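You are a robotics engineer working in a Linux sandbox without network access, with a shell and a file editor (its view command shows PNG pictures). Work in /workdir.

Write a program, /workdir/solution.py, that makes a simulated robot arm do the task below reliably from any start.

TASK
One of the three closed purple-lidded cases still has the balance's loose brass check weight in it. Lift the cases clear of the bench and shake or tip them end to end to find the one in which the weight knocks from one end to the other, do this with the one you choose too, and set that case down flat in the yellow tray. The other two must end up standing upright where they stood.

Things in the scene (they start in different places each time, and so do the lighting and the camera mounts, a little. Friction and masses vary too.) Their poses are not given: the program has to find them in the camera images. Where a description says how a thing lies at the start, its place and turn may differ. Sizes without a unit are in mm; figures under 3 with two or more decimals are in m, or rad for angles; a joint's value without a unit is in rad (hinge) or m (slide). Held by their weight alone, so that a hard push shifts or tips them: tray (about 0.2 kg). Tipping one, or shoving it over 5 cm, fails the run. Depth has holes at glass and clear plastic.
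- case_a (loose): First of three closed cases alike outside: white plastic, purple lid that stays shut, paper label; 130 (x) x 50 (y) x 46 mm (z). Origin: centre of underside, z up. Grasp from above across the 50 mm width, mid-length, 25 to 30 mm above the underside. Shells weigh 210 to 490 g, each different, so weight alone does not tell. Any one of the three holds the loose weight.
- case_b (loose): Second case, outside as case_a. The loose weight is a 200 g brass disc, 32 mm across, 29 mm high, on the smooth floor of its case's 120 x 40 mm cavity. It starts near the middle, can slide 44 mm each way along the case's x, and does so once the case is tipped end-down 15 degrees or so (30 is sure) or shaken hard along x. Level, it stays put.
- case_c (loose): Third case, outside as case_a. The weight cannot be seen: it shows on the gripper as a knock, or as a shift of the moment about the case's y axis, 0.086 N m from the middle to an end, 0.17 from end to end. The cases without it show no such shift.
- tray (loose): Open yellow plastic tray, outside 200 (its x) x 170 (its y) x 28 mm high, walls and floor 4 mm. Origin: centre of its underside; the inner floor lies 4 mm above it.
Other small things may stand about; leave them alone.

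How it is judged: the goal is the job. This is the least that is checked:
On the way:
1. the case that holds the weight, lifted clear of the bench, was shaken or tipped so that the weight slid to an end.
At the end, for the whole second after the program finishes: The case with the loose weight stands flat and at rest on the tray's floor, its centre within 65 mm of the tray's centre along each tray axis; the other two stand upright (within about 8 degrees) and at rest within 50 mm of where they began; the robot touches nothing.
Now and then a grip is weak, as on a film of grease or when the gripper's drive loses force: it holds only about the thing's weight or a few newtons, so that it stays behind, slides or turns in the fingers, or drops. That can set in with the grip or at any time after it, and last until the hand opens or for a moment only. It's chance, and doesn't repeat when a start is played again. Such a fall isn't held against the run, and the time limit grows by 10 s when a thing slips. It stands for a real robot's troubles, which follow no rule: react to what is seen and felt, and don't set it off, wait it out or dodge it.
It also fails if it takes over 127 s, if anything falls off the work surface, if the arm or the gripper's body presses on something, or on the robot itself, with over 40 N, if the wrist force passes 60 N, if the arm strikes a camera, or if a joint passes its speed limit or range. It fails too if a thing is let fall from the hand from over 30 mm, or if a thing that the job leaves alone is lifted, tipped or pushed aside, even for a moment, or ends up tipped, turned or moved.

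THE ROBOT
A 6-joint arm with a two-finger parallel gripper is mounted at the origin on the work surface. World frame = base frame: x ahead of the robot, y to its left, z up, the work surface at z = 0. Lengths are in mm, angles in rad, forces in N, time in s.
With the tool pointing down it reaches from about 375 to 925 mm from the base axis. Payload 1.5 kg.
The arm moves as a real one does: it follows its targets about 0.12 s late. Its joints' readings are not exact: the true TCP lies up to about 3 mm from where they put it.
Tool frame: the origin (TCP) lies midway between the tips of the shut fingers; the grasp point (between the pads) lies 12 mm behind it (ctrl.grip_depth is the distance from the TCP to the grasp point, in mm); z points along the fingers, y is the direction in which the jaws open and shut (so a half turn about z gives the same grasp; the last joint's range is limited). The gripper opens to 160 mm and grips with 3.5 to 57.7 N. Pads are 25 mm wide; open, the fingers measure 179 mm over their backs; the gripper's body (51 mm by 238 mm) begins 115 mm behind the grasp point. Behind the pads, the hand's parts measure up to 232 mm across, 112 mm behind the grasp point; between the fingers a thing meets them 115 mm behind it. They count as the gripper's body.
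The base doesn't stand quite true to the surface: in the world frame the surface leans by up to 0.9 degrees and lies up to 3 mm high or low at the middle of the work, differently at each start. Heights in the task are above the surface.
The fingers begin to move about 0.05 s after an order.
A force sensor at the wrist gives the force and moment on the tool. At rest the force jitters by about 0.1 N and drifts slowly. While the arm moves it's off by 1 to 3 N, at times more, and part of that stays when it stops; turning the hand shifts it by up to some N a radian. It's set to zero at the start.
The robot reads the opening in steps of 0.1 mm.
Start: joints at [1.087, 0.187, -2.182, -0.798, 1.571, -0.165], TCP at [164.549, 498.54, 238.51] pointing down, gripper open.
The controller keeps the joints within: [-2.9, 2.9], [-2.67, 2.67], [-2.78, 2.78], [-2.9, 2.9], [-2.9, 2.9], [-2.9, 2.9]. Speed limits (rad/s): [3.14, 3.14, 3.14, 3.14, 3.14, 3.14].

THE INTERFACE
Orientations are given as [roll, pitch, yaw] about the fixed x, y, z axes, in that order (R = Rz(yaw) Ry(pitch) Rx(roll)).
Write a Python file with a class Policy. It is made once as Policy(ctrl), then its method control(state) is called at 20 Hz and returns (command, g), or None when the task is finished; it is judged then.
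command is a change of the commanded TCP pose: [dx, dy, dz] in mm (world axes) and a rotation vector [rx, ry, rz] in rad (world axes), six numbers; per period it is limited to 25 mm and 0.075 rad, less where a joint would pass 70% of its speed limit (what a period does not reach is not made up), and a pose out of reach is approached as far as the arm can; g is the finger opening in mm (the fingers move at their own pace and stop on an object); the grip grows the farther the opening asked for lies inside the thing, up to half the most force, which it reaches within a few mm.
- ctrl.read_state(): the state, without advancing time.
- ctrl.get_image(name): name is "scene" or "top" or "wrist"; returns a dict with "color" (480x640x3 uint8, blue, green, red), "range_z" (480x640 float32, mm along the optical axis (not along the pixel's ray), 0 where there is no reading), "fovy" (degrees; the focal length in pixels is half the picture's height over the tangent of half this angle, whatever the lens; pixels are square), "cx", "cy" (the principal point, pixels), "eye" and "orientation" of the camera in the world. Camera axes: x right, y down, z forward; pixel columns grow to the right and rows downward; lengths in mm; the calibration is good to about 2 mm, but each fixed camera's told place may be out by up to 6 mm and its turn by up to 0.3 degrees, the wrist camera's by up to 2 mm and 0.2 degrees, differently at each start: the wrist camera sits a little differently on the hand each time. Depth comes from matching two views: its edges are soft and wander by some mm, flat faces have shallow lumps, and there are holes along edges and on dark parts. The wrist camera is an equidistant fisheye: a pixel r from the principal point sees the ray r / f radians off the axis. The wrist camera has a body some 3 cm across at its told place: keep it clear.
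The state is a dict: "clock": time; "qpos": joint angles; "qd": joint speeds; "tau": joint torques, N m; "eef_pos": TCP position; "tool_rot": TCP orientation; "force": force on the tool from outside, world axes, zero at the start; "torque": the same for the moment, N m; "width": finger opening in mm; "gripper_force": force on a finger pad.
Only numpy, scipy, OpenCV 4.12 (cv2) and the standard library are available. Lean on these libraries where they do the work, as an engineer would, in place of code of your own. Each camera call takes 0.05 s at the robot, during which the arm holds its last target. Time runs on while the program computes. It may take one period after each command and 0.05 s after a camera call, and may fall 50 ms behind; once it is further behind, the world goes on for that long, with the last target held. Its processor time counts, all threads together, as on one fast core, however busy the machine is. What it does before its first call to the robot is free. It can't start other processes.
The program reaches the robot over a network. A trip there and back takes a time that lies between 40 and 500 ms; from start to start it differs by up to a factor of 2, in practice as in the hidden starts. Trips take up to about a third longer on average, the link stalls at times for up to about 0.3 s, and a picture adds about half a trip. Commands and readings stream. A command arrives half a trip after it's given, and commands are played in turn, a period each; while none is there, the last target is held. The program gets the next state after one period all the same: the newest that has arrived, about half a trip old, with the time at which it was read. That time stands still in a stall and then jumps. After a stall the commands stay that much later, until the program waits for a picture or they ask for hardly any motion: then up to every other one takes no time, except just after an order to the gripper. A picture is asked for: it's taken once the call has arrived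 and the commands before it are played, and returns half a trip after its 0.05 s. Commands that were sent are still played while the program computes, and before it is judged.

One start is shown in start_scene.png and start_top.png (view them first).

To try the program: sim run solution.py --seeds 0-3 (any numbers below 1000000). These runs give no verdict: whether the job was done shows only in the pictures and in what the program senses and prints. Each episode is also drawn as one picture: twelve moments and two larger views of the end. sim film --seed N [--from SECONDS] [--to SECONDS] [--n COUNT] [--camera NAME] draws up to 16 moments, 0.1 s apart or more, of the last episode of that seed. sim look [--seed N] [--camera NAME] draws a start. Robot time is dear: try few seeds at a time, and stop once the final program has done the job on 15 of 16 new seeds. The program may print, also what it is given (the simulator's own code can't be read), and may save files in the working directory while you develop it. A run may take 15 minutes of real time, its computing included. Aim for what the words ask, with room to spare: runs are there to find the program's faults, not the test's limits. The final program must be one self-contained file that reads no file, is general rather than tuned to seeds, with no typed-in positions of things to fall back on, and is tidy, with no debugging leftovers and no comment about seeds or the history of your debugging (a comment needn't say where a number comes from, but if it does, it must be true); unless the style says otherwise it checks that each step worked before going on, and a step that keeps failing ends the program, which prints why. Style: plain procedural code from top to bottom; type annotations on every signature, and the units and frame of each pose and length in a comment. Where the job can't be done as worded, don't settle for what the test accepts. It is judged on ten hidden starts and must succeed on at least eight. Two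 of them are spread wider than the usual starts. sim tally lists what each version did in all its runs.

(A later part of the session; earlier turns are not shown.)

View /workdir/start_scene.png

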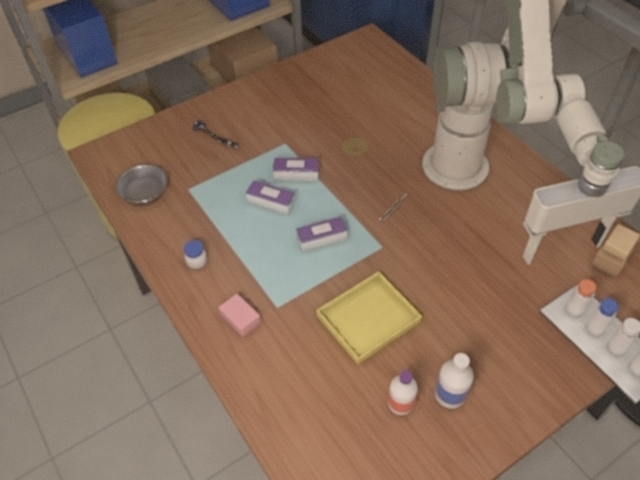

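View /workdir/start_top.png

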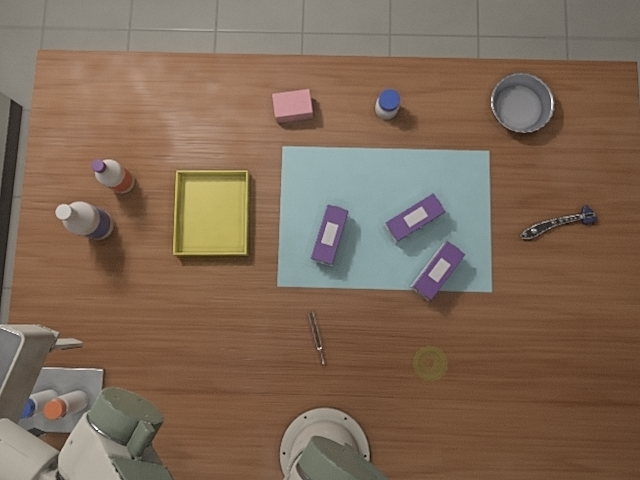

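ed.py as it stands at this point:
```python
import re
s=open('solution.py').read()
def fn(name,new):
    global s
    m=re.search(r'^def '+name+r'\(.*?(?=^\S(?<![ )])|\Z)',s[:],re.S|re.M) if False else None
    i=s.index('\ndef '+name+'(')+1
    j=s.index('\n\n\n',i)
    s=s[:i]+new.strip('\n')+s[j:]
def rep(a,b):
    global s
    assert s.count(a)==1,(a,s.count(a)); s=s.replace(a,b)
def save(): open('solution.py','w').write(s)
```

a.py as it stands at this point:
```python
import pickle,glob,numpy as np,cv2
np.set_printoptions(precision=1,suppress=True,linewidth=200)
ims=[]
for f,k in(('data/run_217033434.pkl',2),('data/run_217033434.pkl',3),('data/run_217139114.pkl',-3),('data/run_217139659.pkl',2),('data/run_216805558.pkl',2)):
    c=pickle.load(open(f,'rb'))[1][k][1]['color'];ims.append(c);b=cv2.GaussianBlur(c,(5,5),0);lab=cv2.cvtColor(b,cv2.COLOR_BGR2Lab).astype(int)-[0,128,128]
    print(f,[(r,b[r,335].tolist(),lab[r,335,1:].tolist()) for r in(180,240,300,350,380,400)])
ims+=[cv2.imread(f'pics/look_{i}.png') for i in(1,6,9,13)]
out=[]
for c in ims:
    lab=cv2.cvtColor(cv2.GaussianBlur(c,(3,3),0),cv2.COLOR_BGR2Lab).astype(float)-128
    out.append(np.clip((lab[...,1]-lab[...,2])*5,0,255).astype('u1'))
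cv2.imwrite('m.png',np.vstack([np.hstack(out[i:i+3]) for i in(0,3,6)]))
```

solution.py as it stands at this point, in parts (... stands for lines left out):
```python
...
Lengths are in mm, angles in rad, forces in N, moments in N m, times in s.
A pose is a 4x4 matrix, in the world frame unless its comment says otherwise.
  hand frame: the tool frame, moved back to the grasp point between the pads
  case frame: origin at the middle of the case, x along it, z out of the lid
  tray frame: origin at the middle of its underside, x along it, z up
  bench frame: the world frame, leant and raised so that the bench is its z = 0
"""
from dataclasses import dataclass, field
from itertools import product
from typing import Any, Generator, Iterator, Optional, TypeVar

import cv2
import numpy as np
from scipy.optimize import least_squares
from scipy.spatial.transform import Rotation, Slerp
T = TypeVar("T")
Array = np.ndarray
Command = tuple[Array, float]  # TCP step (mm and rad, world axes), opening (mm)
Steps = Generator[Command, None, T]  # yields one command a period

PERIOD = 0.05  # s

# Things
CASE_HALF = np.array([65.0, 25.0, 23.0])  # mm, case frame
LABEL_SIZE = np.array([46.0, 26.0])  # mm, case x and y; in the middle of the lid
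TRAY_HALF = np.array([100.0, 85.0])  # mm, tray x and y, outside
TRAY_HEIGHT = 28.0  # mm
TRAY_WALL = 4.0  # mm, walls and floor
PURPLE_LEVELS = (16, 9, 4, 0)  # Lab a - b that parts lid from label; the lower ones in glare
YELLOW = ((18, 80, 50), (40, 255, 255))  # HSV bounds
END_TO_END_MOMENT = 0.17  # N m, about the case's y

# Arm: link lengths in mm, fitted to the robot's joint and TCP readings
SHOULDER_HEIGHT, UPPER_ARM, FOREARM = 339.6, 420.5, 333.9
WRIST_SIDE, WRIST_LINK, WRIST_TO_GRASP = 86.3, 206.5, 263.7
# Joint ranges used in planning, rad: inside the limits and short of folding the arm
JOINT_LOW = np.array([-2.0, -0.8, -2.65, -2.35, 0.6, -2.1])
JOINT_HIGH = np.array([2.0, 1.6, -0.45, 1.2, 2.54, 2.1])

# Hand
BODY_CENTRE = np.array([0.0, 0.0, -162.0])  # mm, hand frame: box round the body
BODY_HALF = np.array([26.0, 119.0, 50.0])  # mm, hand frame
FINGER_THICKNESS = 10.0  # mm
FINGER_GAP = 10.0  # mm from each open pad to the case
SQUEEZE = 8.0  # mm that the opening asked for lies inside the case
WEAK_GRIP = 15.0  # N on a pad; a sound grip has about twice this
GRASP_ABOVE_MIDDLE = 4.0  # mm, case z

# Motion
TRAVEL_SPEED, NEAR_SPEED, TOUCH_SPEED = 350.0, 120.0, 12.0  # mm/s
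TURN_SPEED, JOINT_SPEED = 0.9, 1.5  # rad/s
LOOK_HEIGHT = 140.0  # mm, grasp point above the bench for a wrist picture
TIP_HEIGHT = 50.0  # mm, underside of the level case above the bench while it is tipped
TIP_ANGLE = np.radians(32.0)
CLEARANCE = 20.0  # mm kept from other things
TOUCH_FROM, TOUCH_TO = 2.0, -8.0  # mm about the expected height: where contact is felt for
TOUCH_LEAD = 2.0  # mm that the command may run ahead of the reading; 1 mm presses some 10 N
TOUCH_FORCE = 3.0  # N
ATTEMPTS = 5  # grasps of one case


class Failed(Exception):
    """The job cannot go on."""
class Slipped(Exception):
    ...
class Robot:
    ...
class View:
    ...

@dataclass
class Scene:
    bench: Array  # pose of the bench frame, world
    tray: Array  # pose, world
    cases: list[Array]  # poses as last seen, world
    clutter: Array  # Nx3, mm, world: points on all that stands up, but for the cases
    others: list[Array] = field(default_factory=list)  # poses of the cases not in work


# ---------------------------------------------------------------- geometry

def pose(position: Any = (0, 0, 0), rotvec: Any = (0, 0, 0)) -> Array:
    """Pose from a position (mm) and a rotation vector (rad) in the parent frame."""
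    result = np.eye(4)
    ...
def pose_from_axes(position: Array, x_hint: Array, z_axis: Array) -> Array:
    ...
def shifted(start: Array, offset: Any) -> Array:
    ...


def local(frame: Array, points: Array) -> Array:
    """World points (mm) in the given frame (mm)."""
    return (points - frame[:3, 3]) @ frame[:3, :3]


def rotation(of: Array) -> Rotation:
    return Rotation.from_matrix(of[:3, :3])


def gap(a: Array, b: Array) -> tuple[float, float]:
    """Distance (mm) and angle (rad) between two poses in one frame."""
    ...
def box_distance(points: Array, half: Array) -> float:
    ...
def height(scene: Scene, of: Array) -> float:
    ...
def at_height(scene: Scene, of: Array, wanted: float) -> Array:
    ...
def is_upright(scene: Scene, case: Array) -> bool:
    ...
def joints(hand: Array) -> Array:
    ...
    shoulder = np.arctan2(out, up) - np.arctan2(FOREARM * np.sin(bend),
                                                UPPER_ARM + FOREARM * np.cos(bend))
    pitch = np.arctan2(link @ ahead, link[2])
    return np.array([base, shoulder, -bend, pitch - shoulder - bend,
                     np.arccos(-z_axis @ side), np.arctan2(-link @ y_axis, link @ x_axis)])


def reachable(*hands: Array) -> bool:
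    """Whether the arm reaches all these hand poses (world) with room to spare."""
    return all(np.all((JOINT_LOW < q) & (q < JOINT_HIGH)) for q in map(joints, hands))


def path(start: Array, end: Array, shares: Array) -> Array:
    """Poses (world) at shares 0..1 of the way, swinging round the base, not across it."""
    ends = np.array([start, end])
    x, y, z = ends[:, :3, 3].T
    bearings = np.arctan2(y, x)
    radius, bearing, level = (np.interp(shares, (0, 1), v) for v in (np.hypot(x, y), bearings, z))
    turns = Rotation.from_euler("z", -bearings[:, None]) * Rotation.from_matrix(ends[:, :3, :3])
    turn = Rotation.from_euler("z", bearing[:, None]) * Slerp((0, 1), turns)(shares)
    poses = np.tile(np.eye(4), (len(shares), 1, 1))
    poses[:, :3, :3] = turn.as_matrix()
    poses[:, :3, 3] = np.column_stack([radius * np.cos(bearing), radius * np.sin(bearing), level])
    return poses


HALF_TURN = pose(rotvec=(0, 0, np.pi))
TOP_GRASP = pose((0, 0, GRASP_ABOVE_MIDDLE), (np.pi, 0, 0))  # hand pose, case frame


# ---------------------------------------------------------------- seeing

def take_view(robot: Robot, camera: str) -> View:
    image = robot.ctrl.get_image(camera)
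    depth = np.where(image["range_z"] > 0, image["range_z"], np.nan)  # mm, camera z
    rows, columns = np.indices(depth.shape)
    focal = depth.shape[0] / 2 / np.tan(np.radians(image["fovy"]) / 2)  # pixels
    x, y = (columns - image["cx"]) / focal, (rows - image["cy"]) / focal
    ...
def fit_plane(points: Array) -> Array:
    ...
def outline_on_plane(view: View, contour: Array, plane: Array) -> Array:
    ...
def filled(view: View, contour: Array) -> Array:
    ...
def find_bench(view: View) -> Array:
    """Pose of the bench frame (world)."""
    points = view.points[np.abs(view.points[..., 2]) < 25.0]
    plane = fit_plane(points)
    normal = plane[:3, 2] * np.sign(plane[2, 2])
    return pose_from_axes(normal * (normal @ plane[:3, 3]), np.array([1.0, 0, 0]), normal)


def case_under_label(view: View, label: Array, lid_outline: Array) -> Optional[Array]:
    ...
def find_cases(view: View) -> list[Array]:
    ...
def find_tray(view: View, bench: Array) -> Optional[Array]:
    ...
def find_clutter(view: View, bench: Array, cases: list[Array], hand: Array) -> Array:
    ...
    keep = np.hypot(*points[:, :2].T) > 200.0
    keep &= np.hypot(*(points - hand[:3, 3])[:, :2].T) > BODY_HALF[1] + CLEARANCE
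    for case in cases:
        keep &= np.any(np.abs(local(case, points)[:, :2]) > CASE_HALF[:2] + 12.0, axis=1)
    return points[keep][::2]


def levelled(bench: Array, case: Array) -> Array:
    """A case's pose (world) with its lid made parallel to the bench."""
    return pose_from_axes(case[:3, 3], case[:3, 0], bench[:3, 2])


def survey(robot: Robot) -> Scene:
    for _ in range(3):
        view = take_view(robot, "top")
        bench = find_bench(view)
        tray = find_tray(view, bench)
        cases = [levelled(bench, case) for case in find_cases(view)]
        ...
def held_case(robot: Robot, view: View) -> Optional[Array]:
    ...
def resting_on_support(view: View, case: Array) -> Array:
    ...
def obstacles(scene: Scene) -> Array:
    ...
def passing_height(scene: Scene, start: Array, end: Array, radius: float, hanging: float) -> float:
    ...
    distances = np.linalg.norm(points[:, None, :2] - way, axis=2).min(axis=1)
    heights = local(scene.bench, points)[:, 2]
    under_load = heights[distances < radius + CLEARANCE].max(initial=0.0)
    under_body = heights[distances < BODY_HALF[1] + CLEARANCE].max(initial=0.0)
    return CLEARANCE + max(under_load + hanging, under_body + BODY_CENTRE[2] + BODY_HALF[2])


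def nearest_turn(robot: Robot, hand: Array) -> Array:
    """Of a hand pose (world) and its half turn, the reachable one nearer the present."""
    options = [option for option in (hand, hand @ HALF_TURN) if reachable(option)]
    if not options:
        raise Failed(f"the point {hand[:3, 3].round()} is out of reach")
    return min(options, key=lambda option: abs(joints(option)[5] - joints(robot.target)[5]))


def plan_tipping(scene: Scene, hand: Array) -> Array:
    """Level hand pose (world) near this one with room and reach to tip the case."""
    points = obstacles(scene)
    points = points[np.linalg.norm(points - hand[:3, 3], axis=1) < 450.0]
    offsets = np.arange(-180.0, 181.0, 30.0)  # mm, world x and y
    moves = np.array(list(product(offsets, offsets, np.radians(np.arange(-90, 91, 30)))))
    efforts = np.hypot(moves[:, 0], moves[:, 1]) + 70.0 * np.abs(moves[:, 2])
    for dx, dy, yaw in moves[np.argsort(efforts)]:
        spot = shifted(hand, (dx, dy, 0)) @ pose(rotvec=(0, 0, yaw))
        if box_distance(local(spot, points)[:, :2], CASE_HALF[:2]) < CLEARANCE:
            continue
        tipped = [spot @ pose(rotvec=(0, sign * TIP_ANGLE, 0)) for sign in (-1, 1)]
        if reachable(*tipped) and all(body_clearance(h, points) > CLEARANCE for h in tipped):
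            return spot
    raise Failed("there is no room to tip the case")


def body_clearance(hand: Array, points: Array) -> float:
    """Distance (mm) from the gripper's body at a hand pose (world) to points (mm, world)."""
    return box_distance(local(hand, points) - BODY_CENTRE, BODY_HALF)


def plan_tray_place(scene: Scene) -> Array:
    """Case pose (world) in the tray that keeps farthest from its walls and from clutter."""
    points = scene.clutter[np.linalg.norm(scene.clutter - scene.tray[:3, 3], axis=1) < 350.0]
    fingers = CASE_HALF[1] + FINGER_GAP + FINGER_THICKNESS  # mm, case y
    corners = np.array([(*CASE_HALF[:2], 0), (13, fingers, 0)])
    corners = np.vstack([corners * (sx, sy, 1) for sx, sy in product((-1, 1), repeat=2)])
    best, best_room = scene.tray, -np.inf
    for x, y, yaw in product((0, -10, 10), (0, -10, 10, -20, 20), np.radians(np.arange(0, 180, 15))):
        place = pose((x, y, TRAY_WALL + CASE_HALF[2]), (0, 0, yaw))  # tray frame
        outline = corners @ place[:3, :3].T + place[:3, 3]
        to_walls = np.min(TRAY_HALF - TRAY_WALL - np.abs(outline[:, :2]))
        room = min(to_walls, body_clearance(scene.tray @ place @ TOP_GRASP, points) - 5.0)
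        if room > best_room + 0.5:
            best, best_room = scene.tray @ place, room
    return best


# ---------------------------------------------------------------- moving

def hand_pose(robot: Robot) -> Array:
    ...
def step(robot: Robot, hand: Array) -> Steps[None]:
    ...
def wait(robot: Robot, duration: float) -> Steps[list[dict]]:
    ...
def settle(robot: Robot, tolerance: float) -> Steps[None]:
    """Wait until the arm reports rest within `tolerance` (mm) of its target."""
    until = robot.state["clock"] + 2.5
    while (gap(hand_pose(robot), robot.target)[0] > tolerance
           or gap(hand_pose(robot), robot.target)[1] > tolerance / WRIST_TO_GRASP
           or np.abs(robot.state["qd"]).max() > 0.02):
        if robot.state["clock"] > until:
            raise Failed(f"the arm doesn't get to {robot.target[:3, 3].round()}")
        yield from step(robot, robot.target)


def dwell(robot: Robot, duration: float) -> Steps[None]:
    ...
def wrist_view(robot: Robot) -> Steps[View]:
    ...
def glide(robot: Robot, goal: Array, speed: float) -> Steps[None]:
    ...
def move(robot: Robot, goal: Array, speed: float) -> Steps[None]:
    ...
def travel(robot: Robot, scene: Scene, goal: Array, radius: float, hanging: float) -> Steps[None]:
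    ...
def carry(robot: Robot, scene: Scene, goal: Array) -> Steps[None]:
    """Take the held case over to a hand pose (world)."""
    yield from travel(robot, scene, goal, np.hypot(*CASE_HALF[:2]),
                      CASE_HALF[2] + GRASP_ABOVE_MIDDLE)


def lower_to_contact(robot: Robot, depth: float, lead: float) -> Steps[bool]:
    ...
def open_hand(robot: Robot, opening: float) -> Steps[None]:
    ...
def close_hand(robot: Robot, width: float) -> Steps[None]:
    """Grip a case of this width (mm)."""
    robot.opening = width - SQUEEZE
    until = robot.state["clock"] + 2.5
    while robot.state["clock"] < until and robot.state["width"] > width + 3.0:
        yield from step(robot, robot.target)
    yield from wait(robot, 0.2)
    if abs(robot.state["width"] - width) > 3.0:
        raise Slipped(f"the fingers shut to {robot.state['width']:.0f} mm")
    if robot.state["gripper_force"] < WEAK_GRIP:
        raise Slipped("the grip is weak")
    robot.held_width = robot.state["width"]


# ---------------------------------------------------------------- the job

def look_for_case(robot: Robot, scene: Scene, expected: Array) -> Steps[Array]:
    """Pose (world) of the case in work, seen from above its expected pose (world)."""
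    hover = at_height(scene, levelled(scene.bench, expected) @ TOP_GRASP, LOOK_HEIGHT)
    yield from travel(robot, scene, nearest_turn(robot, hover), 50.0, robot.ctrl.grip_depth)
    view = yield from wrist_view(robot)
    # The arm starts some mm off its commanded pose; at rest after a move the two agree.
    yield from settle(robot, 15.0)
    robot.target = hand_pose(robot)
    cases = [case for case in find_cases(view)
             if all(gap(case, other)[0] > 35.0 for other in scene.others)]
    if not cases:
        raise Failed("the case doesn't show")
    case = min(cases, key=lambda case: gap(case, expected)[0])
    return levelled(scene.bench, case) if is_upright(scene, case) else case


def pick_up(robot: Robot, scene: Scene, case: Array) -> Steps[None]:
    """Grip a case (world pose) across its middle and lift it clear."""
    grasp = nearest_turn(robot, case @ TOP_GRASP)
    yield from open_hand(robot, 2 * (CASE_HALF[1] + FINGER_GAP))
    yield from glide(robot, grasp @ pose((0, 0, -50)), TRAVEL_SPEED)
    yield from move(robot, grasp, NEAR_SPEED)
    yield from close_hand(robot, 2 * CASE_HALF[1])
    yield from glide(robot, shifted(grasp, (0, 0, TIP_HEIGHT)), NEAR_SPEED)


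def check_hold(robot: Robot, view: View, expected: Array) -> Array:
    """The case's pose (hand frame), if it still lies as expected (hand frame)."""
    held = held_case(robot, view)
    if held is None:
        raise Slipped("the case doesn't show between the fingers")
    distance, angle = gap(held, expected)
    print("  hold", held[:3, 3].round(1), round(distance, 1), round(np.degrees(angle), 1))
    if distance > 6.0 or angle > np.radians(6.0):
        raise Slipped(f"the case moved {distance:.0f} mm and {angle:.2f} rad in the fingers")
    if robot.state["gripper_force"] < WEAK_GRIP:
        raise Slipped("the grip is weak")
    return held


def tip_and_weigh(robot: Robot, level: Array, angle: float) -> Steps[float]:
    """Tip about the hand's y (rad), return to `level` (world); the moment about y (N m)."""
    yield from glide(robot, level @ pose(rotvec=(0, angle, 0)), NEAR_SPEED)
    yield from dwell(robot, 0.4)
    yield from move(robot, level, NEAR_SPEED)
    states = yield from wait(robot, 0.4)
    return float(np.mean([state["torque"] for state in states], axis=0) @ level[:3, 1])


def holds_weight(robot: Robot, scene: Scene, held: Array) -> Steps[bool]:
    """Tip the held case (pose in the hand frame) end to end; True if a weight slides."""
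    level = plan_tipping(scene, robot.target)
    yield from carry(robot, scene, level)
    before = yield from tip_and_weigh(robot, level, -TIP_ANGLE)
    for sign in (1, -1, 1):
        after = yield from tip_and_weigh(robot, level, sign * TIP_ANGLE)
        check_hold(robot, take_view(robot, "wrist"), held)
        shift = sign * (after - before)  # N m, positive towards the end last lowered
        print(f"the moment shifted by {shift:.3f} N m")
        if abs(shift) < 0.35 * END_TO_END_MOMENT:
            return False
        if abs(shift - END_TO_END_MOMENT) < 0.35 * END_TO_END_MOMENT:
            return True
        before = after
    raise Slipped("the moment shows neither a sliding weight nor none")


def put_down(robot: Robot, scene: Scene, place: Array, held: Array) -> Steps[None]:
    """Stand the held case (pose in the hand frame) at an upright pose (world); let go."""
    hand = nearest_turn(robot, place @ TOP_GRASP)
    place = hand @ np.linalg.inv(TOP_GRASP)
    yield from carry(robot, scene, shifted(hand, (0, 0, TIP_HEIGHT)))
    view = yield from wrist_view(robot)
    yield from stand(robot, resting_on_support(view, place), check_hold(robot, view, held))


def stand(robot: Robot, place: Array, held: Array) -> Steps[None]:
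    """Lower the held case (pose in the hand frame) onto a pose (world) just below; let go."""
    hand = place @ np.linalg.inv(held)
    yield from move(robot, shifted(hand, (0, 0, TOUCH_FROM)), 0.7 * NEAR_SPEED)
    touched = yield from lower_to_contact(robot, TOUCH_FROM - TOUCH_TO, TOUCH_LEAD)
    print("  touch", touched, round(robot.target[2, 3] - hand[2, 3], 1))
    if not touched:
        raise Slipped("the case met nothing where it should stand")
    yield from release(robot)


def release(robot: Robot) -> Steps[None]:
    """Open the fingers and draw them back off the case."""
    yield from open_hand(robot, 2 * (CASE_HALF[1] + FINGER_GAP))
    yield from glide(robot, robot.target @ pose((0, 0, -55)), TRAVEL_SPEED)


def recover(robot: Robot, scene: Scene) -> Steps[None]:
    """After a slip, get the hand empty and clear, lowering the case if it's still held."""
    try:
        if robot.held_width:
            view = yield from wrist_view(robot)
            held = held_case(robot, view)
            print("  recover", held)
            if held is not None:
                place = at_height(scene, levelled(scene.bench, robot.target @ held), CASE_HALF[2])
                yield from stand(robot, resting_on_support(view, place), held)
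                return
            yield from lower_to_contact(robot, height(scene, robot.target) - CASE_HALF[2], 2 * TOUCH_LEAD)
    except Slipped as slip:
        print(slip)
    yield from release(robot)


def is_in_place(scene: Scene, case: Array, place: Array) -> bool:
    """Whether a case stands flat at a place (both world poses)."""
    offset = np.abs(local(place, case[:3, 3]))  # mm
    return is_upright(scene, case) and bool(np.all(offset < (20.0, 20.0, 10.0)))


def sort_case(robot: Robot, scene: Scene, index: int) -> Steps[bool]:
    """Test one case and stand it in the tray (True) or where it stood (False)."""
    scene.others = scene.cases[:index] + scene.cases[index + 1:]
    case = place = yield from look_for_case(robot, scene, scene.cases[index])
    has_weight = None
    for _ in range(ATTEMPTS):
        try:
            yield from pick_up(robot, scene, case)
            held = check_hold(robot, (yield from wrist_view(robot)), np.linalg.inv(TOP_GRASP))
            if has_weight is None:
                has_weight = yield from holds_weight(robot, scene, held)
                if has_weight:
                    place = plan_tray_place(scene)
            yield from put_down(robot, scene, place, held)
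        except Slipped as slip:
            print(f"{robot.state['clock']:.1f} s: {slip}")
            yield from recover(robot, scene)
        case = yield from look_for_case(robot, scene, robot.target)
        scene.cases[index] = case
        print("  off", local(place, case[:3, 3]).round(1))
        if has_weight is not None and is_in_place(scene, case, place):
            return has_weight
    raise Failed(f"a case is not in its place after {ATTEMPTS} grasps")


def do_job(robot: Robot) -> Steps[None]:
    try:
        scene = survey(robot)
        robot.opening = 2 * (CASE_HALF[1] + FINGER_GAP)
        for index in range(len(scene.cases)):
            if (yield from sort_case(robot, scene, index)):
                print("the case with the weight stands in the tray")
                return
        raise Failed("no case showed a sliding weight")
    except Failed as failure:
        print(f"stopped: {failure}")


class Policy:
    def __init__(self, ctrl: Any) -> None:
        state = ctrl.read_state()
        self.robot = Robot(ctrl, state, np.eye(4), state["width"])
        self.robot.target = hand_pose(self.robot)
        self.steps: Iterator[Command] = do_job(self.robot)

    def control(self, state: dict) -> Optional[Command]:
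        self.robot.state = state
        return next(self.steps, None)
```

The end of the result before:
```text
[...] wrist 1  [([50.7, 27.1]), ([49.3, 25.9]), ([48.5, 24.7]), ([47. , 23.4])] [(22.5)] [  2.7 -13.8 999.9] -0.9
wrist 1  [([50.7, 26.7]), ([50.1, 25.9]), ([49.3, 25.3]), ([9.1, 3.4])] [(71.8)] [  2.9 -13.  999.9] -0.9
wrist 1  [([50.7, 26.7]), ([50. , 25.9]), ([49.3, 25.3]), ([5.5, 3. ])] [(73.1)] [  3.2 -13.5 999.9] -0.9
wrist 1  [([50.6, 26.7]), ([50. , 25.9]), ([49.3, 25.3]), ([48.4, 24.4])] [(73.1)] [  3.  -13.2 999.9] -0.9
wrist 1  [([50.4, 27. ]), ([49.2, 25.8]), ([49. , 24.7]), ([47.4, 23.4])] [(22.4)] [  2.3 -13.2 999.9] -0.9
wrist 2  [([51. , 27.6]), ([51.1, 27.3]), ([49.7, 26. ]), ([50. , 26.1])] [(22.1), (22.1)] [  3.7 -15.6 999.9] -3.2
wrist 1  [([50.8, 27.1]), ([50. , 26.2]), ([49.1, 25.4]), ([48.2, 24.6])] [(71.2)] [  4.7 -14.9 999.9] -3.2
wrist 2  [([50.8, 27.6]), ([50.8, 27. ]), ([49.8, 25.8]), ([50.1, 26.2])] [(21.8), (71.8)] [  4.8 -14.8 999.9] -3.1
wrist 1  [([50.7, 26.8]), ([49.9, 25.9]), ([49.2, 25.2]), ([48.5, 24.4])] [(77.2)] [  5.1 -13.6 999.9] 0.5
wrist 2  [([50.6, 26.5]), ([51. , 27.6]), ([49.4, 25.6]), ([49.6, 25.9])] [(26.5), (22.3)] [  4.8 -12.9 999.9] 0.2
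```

```bash
cd /workdir; cat > e3.py <<'E'
import ed
from ed import fn,rep,save
rep("np.array([46.0, 26.0])","np.array([50.0, 26.0])")
rep("np.abs(view.points[..., 2]) < 25.0","np.abs(view.points[..., 2]) < 35.0")
rep("from dataclasses import dataclass, field","from dataclasses import dataclass")
rep('''    others: list[Array] = field(default_factory=list)  # poses of the cases not in work
''','''    in_work: int = 0  # index of the case being handled
''')
rep('''JOINT_HIGH = np.array([2.0, 1.6, -0.45, 1.2, 2.54, 2.1])
''','''JOINT_HIGH = np.array([2.0, 1.6, -0.45, 1.2, 2.54, 2.1])
LOWEST_WRIST = 120.0  # mm, world z of the joint at the forearm's end
''')
rep('''FINGER_THICKNESS = 10.0  # mm
''','''FINGER_HALF = np.array([12.5, 5.0, 62.0])  # mm, hand frame: box round a finger
FINGER_CENTRE_Z = -50.0  # mm, hand frame
''')
rep('''LOOK_HEIGHT = 140.0  # mm, grasp point above the bench for a wrist picture
''','''LOOK_DISTANCE = 140.0  # mm that the hand stands back from a grasp for a wrist picture
# Where to look from in turn: a slant (rad) and then an offset (mm), frame of the grasp.
# The slanted views show a lid that faces sideways after a fall.
VIEWPOINTS = (((0, 0, 0), (0, 0, -LOOK_DISTANCE)), ((0, -0.45, 0), (-50, 0, -180)),
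              ((0.55, 0, 0), (-50, 0, -180)), ((0, 0.6, 0), (-50, 0, -180)),
              ((-0.55, 0, 0), (-50, 0, -180)), ((0, 0, 0), (-120, 0, -250)))
MOST_SLANT = np.radians(48.0)  # of the hand from straight down, near the bench
''')
rep('''TOUCH_FROM, TOUCH_TO = 2.0, -8.0  # mm about the expected height: where contact is felt for
''','''TOUCH_BELOW = 8.0  # mm under the expected height down to which contact is felt for
''')
fn('reachable','''
def reachable(*hands: Array) -> bool:
    """Whether the arm reaches all these hand poses (world) with room to spare."""
    for q in map(joints, hands):
        wrist = SHOULDER_HEIGHT + UPPER_ARM * np.cos(q[1]) + FOREARM * np.cos(q[1] - q[2])
        if wrist < LOWEST_WRIST or np.any((q < JOINT_LOW) | (q > JOINT_HIGH)):
            return False
    return True
''')
fn('levelled','''
def levelled(bench: Array, case: Array) -> Array:
    """A case's pose (world) turned the shortest way until its lid is up."""
    turn = Rotation.align_vectors(bench[:3, 2], case[:3, 2])[0]
    return pose(case[:3, 3], (turn * rotation(case)).as_rotvec())
''')
fn('survey','''
def rim_points(tray: Array) -> Array:
    """Points (Nx3, mm, world) along the rim of the tray (world pose)."""
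    along = list(product(np.linspace(-1, 1, 21), (-1, 1)))
    outline = np.vstack([along, np.fliplr(along)]) * (TRAY_HALF - TRAY_WALL / 2)
    return in_world(tray, np.column_stack([outline, np.full(len(outline), TRAY_HEIGHT)]))


def survey(robot: Robot) -> Scene:
    """The scene as the top camera sees it."""
    for _ in range(3):
        view = take_view(robot, "top")
        bench = find_bench(view)
        tray = find_tray(view, bench)
        cases = [levelled(bench, case) for case in find_cases(view)]
        if tray is not None and len(cases) == 3:
            cases.sort(key=lambda case: gap(case, tray)[0])
            clutter = find_clutter(view, bench, cases, robot.target)
            outside = np.any(np.abs(local(tray, clutter)[:, :2]) > TRAY_HALF + 10.0, axis=1)
            return Scene(bench, tray, cases, np.vstack([clutter[outside], rim_points(tray)]))
    raise Failed(f"the top camera shows {len(cases)} cases and {int(tray is not None)} trays")


def correct_scene(scene: Scene, offset: Array) -> None:
    """Move the whole scene by an offset (mm, world axes)."""
    scene.bench, scene.tray = shifted(scene.bench, offset), shifted(scene.tray, offset)
    scene.cases = [shifted(case, offset) for case in scene.cases]
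    scene.clutter = scene.clutter + offset
''')
rep('''def rotation(of''','''def in_world(frame: Array, points: Array) -> Array:
    """Points (mm) of the given frame in the world (mm)."""
    return points @ frame[:3, :3].T + frame[:3, 3]


def rotation(of''')
fn('obstacles','''
def other_cases(scene: Scene) -> list[Array]:
    """Poses (world) of the cases that are not being handled."""
    return scene.cases[:scene.in_work] + scene.cases[scene.in_work + 1:]


def obstacles(scene: Scene) -> Array:
    """Points (Nx3, mm, world) on the clutter, the tray's rim and the other cases."""
    lid = CASE_HALF * list(product(np.linspace(-1, 1, 14), np.linspace(-1, 1, 6), (1,)))
    return np.vstack([scene.clutter, *(in_world(case, lid) for case in other_cases(scene))])
''')
rep('''def plan_tipping(''','''def body_clearance(scene: Scene, hand: Array, points: Array) -> float:
    """Distance (mm) from the gripper's body at a hand pose to the bench and points (world)."""
    body = hand @ pose(BODY_CENTRE)
    to_bench = height(scene, body) - np.abs(body[2, :3]) @ BODY_HALF
    return min(to_bench, box_distance(local(body, points), BODY_HALF))


def plan_tipping(''')
i=ed.s.rindex('def body_clearance'); j=ed.s.index('\n\n\n',i); ed.s=ed.s[:i]+ed.s[j+3:]
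fn('plan_tipping','''
def finger_clearance(hand: Array, opening: float, points: Array) -> float:
    """Distance (mm) from the fingers at a hand pose and opening (mm) to points (world)."""
    folded = local(hand, points)
    folded[:, 1] = np.abs(folded[:, 1])
    return box_distance(folded - (0, opening / 2 + FINGER_HALF[1], FINGER_CENTRE_Z), FINGER_HALF)


def width_between_pads(held: Array) -> float:
    """Size (mm) along the hand's y of a case at this pose (hand frame)."""
    return float(2 * np.abs(held[1, :3]) @ CASE_HALF)


def plan_grasp(robot: Robot, scene: Scene, case: Array) -> Array:
    """Hand pose (world) for a case (world pose): square across its middle if that can be.

    A case that has fallen over or against something is gripped at a slant, or by its ends.
    """
    points = obstacles(scene)
    for slant, spin in product(np.radians((0, 25, -25, 45, -45)), (0, np.pi / 2)):
        grasp = case @ pose(rotvec=(0, 0, spin)) @ pose(rotvec=(0, slant, 0)) @ TOP_GRASP
        opening = width_between_pads(np.linalg.inv(grasp) @ case) + 2 * FINGER_GAP
        if (-grasp[2, 2] < np.cos(MOST_SLANT) or abs(grasp[2, 1]) * opening > 45.0
                or body_clearance(scene, grasp, points) < CLEARANCE / 2
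                or finger_clearance(grasp, opening, points) < 1.0):
            continue
        hand = nearest_turn(robot, grasp)
        if hand is not None:
            return hand
    raise Failed(f"the case at {case[:3, 3].round()} can't be gripped")


def free_spot(scene: Scene, case: Array, hands: list[Array]) -> Array:
    """Upright case pose (world) nearest this one, over a free patch of the bench.

    The hand poses (case frame) must be in reach there and clear of everything.
    """
    points = obstacles(scene)
    offsets = np.arange(-210.0, 211.0, 30.0)  # mm, world x and y
    moves = np.array(list(product(offsets, offsets, np.radians(np.arange(-90, 91, 30)))))
    efforts = np.hypot(moves[:, 0], moves[:, 1]) + 70.0 * np.abs(moves[:, 2])
    for dx, dy, yaw in moves[np.argsort(efforts)]:
        spot = shifted(case, (dx, dy, 0)) @ pose(rotvec=(0, 0, yaw))
        if (reachable(*(spot @ hand for hand in hands))
                and box_distance(local(spot, points)[:, :2], CASE_HALF[:2]) > CLEARANCE
                and all(body_clearance(scene, spot @ hand, points) > CLEARANCE for hand in hands)):
            return spot
    raise Failed("there is no free spot in reach")
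''')
fn('nearest_turn','''
def nearest_turn(robot: Robot, hand: Array) -> Optional[Array]:
    """Of a hand pose (world) and its half turn, the reachable one nearer the present."""
    options = [option for option in (hand, hand @ HALF_TURN) if reachable(option)]
    now = joints(robot.target)[5]
    return min(options, key=lambda option: abs(joints(option)[5] - now), default=None)
''')
fn('plan_tray_place','''
def plan_tray_place(scene: Scene) -> Array:
    """Case pose (world) in the tray that keeps farthest from its walls and from clutter."""
    points, rim = obstacles(scene), rim_points(scene.tray)
    best, best_room = scene.tray, -np.inf
    for yaw, x, y in product(np.radians(range(0, 180, 15)), (0, -10, 10), (0, -10, 10, -20, 20)):
        place = scene.tray @ pose((x, y, TRAY_WALL + CASE_HALF[2]), (0, 0, yaw))
        room = min(box_distance(local(place, rim), CASE_HALF),
                   finger_clearance(place @ TOP_GRASP, OPENING, rim),
                   body_clearance(scene, place @ TOP_GRASP, points) - 5.0)
        if room > best_room + 0.5:
            best, best_room = place, room
    return best
''')
rep('''SQUEEZE =''','''OPENING = 2 * (CASE_HALF[1] + FINGER_GAP)  # mm, for the usual grasp
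SQUEEZE =''')
rep('''            raise Failed(f"the arm doesn't get to {robot.target[:3, 3].round()}")
''','''            trouble = Slipped if robot.held_width else Failed
            raise trouble(f"the arm doesn't get to {robot.target[:3, 3].round()}")
''')
rep('''    yield from travel(robot, scene, goal, np.hypot(*CASE_HALF[:2]),
                      CASE_HALF[2] + GRASP_ABOVE_MIDDLE)''','''    yield from travel(robot, scene, goal, CASE_RADIUS, CASE_HALF[2] + GRASP_ABOVE_MIDDLE)''')
rep('''LABEL_SIZE =''','''CASE_RADIUS = float(np.linalg.norm(CASE_HALF))  # mm from its middle to a corner
LABEL_SIZE =''')
rep("width + 3.0:","width + 4.0:")
rep("- width) > 3.0","- width) > 4.0")
i=ed.s.index('# ---------------------------------------------------------------- the job'); j=ed.s.index('class Policy')
ed.s=ed.s[:i]+'''# ---------------------------------------------------------------- the job

def look_from(robot: Robot, scene: Scene, hand: Array, near: Array) -> Steps[Optional[Array]]:
    """Pose of the case in work, looked for from a hand pose, near a pose (all world)."""
    yield from travel(robot, scene, hand, robot.opening / 2 + 15.0, robot.ctrl.grip_depth)
    view = yield from wrist_view(robot)
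    # The arm starts some mm off its commanded pose; at rest after a move the two agree.
    yield from settle(robot, 15.0)
    robot.target = hand_pose(robot)
    cases = [case for case in find_cases(view)
             if all(gap(case, other)[0] > 35.0 for other in other_cases(scene))]
    return min(cases, key=lambda case: gap(case, near)[0], default=None)


def look_for_case(robot: Robot, scene: Scene, near: Array) -> Steps[Array]:
    """Pose (world) of the case in work, which should lie on the bench near a pose (world)."""
    grasp = nearest_turn(robot, at_height(scene, levelled(scene.bench, near), CASE_HALF[2]) @ TOP_GRASP)
    if grasp is None:
        raise Failed(f"the case at {near[:3, 3].round()} is out of reach")
    for slant, offset in VIEWPOINTS:
        hand = grasp @ pose(rotvec=slant) @ pose(offset)
        if not reachable(hand) or body_clearance(scene, hand, obstacles(scene)) < CLEARANCE:
            continue
        case = yield from look_from(robot, scene, hand, near)
        if case is None:
            continue
        if not is_upright(scene, case):
            hand = plan_grasp(robot, scene, case) @ pose((0, 0, -LOOK_DISTANCE))
            better = (yield from look_from(robot, scene, hand, case)) if reachable(hand) else None
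            case = case if better is None else better
        return levelled(scene.bench, case) if is_upright(scene, case) else case
    raise Failed("the case's lid doesn't show from any side")


def pick_up(robot: Robot, scene: Scene, case: Array) -> Steps[Array]:
    """Grip a case (world pose) and lift it clear; returns its pose in the hand frame."""
    grasp = plan_grasp(robot, scene, case)
    held = np.linalg.inv(grasp) @ case
    yield from open_hand(robot, width_between_pads(held) + 2 * FINGER_GAP)
    if np.linalg.norm(local(grasp, robot.target[:3, 3])[:2]) > 25.0:
        yield from travel(robot, scene, grasp @ pose((0, 0, -LOOK_DISTANCE)), CASE_RADIUS, 15.0)
    yield from glide(robot, grasp @ pose((0, 0, -55)), TRAVEL_SPEED)
    yield from move(robot, grasp, NEAR_SPEED)
    yield from close_hand(robot, width_between_pads(held))
    yield from glide(robot, shifted(grasp, (0, 0, TIP_HEIGHT)), NEAR_SPEED)
    return held


def check_hold(robot: Robot, view: View, expected: Array) -> Array:
    """The case's pose (hand frame), if it still lies as expected (hand frame)."""
    held = held_case(robot, view)
    if held is None:
        raise Slipped("the case doesn't show between the fingers")
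    distance, angle = gap(held, expected)
    if distance > 6.0 or angle > np.radians(6.0):
        raise Slipped(f"the case moved {distance:.0f} mm and {angle:.2f} rad in the fingers")
    if robot.state["gripper_force"] < WEAK_GRIP:
        raise Slipped("the grip is weak")
    return held


def tip_and_weigh(robot: Robot, level: Array, angle: float) -> Steps[float]:
    """Tip about the hand's y (rad), return to `level` (world); the moment about y (N m)."""
    yield from glide(robot, level @ pose(rotvec=(0, angle, 0)), NEAR_SPEED)
    yield from dwell(robot, 0.4)
    yield from move(robot, level, NEAR_SPEED)
    states = yield from wait(robot, 0.4)
    return float(np.mean([state["torque"] for state in states], axis=0) @ level[:3, 1])


def holds_weight(robot: Robot, scene: Scene, held: Array) -> Steps[bool]:
    """Tip the held case (pose in the hand frame) end to end; True if a weight slides."""
    tipped = [TOP_GRASP @ pose(rotvec=(0, angle, 0)) for angle in (-TIP_ANGLE, TIP_ANGLE)]
    level = free_spot(scene, robot.target @ SQUARELY_HELD, tipped) @ TOP_GRASP
    yield from carry(robot, scene, level)
    before = yield from tip_and_weigh(robot, level, -TIP_ANGLE)
    for sign in (1, -1, 1):
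        after = yield from tip_and_weigh(robot, level, sign * TIP_ANGLE)
        # A case that slides in the fingers shifts the moment too.
        check_hold(robot, (yield from wrist_view(robot)), held)
        shift = sign * (after - before)  # N m, positive towards the end last lowered
        print(f"case {scene.in_work + 1}: the moment shifted by {shift:.3f} N m")
        if abs(shift) < 0.35 * END_TO_END_MOMENT:
            return False
        if abs(shift - END_TO_END_MOMENT) < 0.35 * END_TO_END_MOMENT:
            return True
        before = after
    raise Slipped("the moment shows neither a sliding weight nor none")


def release(robot: Robot, scene: Scene) -> Steps[None]:
    """Open the fingers and raise them clear of the case, however it stands."""
    yield from open_hand(robot, max(robot.opening + SQUEEZE + 2 * FINGER_GAP, OPENING))
    clear = max(height(scene, robot.target), LOOK_DISTANCE + CASE_HALF[2] + GRASP_ABOVE_MIDDLE)
    yield from glide(robot, at_height(scene, robot.target, clear), TRAVEL_SPEED)
    robot.opening = OPENING


def stand(robot: Robot, scene: Scene, hand: Array, doubt: float) -> Steps[None]:
    """Lower the case until it rests and let go.

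    It should rest at this hand pose (world), or up to `doubt` (mm) above it.
    """
    yield from move(robot, shifted(hand, (0, 0, doubt)), 0.7 * NEAR_SPEED)
    if not (yield from lower_to_contact(robot, doubt + TOUCH_BELOW, TOUCH_LEAD)):
        print("the case should be resting, but no contact is felt")
    yield from release(robot, scene)


def put_down(robot: Robot, scene: Scene, place: Array, held: Array) -> Steps[None]:
    """Stand the held case (pose in the hand frame) at an upright pose (world); let go."""
    above = nearest_turn(robot, shifted(place @ TOP_GRASP, (0, 0, TIP_HEIGHT)))
    if above is None:
        raise Failed(f"the place {place[:3, 3].round()} is out of reach")
    yield from carry(robot, scene, above)
    view = yield from wrist_view(robot)
    held = check_hold(robot, view, held)
    place = resting_on_support(view, shifted(above, (0, 0, -TIP_HEIGHT)) @ SQUARELY_HELD)
    yield from stand(robot, scene, place @ np.linalg.inv(held), 2.0)


def set_upright(robot: Robot, scene: Scene, held: Array) -> Steps[Array]:
    """Stand a case held askew (pose in the hand frame) nearby; returns where (world)."""
    grip = np.linalg.inv(held)  # hand pose, case frame
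    upright = at_height(scene, levelled(scene.bench, robot.target @ held), CASE_HALF[2])
    place = free_spot(scene, upright, [grip, shifted(grip, (0, 0, TIP_HEIGHT))])
    above = shifted(place @ grip, (0, 0, TIP_HEIGHT))
    yield from travel(robot, scene, above, CASE_RADIUS, CASE_RADIUS + np.linalg.norm(held[:3, 3]))
    place = resting_on_support((yield from wrist_view(robot)), place)
    yield from stand(robot, scene, place @ grip, 6.0)
    return place


def recover(robot: Robot, scene: Scene) -> Steps[Array]:
    """After a slip, empty the hand safely; returns about where the case is (world pose)."""
    try:
        if robot.held_width:
            view = yield from wrist_view(robot)
            held = held_case(robot, view)
            if held is not None:
                return (yield from set_slipped_case_down(robot, scene, view, held))
            yield from lower_to_contact(robot, height(scene, robot.target) - CASE_HALF[2],
                                        1.5 * TOUCH_LEAD)
    except Slipped as slip:
        print(slip)
    where = hand_pose(robot) @ SQUARELY_HELD
    yield from release(robot, scene)
    return where


def set_slipped_case_down(robot: Robot, scene: Scene, view: View, held: Array) -> Steps[Array]:
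    """Stand a case that has moved to this pose (hand frame); returns where (world)."""
    pitch = np.arctan2(-held[0, 2], -held[2, 2])
    if abs(pitch) > np.radians(15.0):
        # What the hand can't take out by slanting is left: the case lands on an edge.
        lean = pose(rotvec=(0, np.clip(pitch, -MOST_SLANT, MOST_SLANT) - pitch, 0))
        lean[2, 3] = np.abs(lean[2, :3]) @ CASE_HALF - CASE_HALF[2]
        return (yield from set_upright(robot, scene, held @ np.linalg.inv(lean)))
    below = at_height(scene, levelled(scene.bench, robot.target @ held), CASE_HALF[2])
    yield from stand(robot, scene, resting_on_support(view, below) @ np.linalg.inv(held), 3.0)
    return below


def is_in_place(scene: Scene, case: Array, place: Array) -> bool:
    """Whether a case stands flat at a place (both world poses)."""
    offset = np.abs(local(place, case[:3, 3]))  # mm, frame of the place
    return is_upright(scene, case) and bool(np.all(offset < (20.0, 20.0, 12.0)))


def sort_case(robot: Robot, scene: Scene) -> Steps[bool]:
    """Test the case in work and stand it in the tray (True) or where it stood (False)."""
    case = place = yield from look_for_case(robot, scene, scene.cases[scene.in_work])
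    if scene.in_work == 0:
        # The wrist camera places things far better than the top one.
        correct_scene(scene, case[:3, 3] - scene.cases[0][:3, 3])
    has_weight = None
    for _ in range(ATTEMPTS):
        try:
            held = yield from pick_up(robot, scene, case)
            if is_upright(scene, case) and width_between_pads(held) < OPENING and held[2, 2] < -0.99:
                held = check_hold(robot, (yield from wrist_view(robot)), SQUARELY_HELD)
                if has_weight is None:
                    has_weight = yield from holds_weight(robot, scene, held)
                    place = plan_tray_place(scene) if has_weight else place
                yield from put_down(robot, scene, place, held)
                where = place
            else:
                where = yield from set_upright(robot, scene, held)
        except Slipped as slip:
            print(f"case {scene.in_work + 1}, at {robot.state['clock']:.1f} s: {slip}")
            where = yield from recover(robot, scene)
        case = scene.cases[scene.in_work] = yield from look_for_case(robot, scene, where)
        print("  off", local(place, case[:3, 3]).round(1), case[:3, 2].round(2))
        if has_weight is not None and is_in_place(scene, case, place):
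            return has_weight
    raise Failed(f"case {scene.in_work + 1} is not in its place after {ATTEMPTS} grasps")


def do_job(robot: Robot) -> Steps[None]:
    try:
        scene = survey(robot)
        for index in range(len(scene.cases)):
            scene.in_work = index
            if (yield from sort_case(robot, scene)):
                print(f"case {index + 1} holds the weight and stands in the tray")
                return
        raise Failed("no case showed a sliding weight")
    except Failed as failure:
        print(f"stopped: {failure}")


'''+ed.s[j:]
rep('''  # hand pose, case frame


# ---------------------------------------------------------------- seeing''','''  # hand pose, case frame
SQUARELY_HELD = np.linalg.inv(TOP_GRASP)  # case pose, hand frame


# ---------------------------------------------------------------- seeing''')
rep('''np.eye(4), state["width"])''','''np.eye(4), OPENING)''')
rep('''    yield from open_hand(robot, max(robot.opening + SQUEEZE + 2 * FINGER_GAP, OPENING))''','''    yield from open_hand(robot, robot.opening + SQUEEZE + 2 * FINGER_GAP)''')
save()
E
python3 e3.py; cat >> harness.txt <<'E'

_H=Policy
class Policy(_H):
    fired=None; done=False; n=0
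    def control(s,st):
        r=super().control(st)
        if r is None or FAULT is None or s.done: return r
        mode,phase,count=FAULT
        if s.fired is None and phase in s.log[-1][3] and s.robot.held_width:
            s.n+=1
            if s.n>=count: s.fired=st['clock']; s.w=s.robot.held_width; s.k=0; print('INJECT',FAULT,st['clock'])
        if s.fired is not None:
            s.k+=1
            if mode=='drop':
                if s.k>8: s.done=True
                else: return r[0],s.w+6
            else:
                if r[1]>s.w or (st['gripper_force']<0.3 and s.k>20) or s.k>mode: s.done=True
                else: return r[0],s.w+0.1
        return r
E
cat > mk.sh <<'E'
(cat solution.py; echo "FAULT=${2:-None}"; cat harness.txt) > $1
E
sh mk.sh dev.py; sh mk.sh f1.py "(400,'tip_and_weigh',22)"; sh mk.sh f2.py "('drop','tip_and_weigh',24)"
(sim run dev.py --seeds 5-5 >o0; sim run f1.py --seeds 3-3 > o1; sim run f2.py --seeds 4-4 >o2); cat o0 o1 o2
```

```text
seed 5: ran (30.97 s, 0.63 s of it while the program computed)
  peaks (forces smoothed over 0.04 s; joint_speed as a share of its limit): {'wrist_N': 10.38, 'joint_speed': 0.39}
  printed:
    data/run_15065775_7546.pkl
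    case 1: the moment shifted by 0.178 N m
      off [1.2 0.7 0.1] [ 0.   -0.01  1.  ]
    case 1 holds the weight and stands in the tray
seed 5 drawn, picture: /workdir/pics/film_10_5.png
1 run
seed 3: ran (70.07 s, 1.12 s of it while the program computed)
  peaks (forces smoothed over 0.04 s; joint_speed as a share of its limit): {'wrist_N': 28.91, 'joint_speed': 0.44}
  printed:
    data/run_10082918_7587.pkl
    INJECT (400, 'tip_and_weigh', 22) 12.8417
    case 1, at 19.6 s: the case moved 14 mm and 0.69 rad in the fingers
    the arm doesn't get to [594. -37.  41.]
      off [30.  -5.7 41.3] [0.79 0.61 0.02]
      off [ 58.  -10.3  -0.1] [-0.01 -0.    1.  ]
    case 1: the moment shifted by 0.178 N m
      off [ 1.4  1.5 -0.4] [-0.01 -0.    1.  ]
    case 1 holds the weight and stands in the tray
seed 3 drawn, picture: /workdir/pics/film_11_3.png
1 run
seed 4: ran (38.58 s, 0.71 s of it while the program computed)
  peaks (forces smoothed over 0.04 s; joint_speed as a share of its limit): {'wrist_N': 7.5, 'joint_speed': 0.45}
  printed:
    data/run_1788632_7668.pkl
    INJECT ('drop', 'tip_and_weigh', 24) 11.5
    case 1, at 12.5 s: the case is out of the fingers
      off [-9.9 10.5  0. ] [0.01 0.   1.  ]
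    case 1: the moment shifted by -0.006 N m
      off [ 1.4  1.5 -0. ] [0.01 0.   1.  ]
    stopped: the case at [ 535. -199.   23.] can't be gripped
seed 4 drawn, picture: /workdir/pics/film_12_4.png
1 run
```

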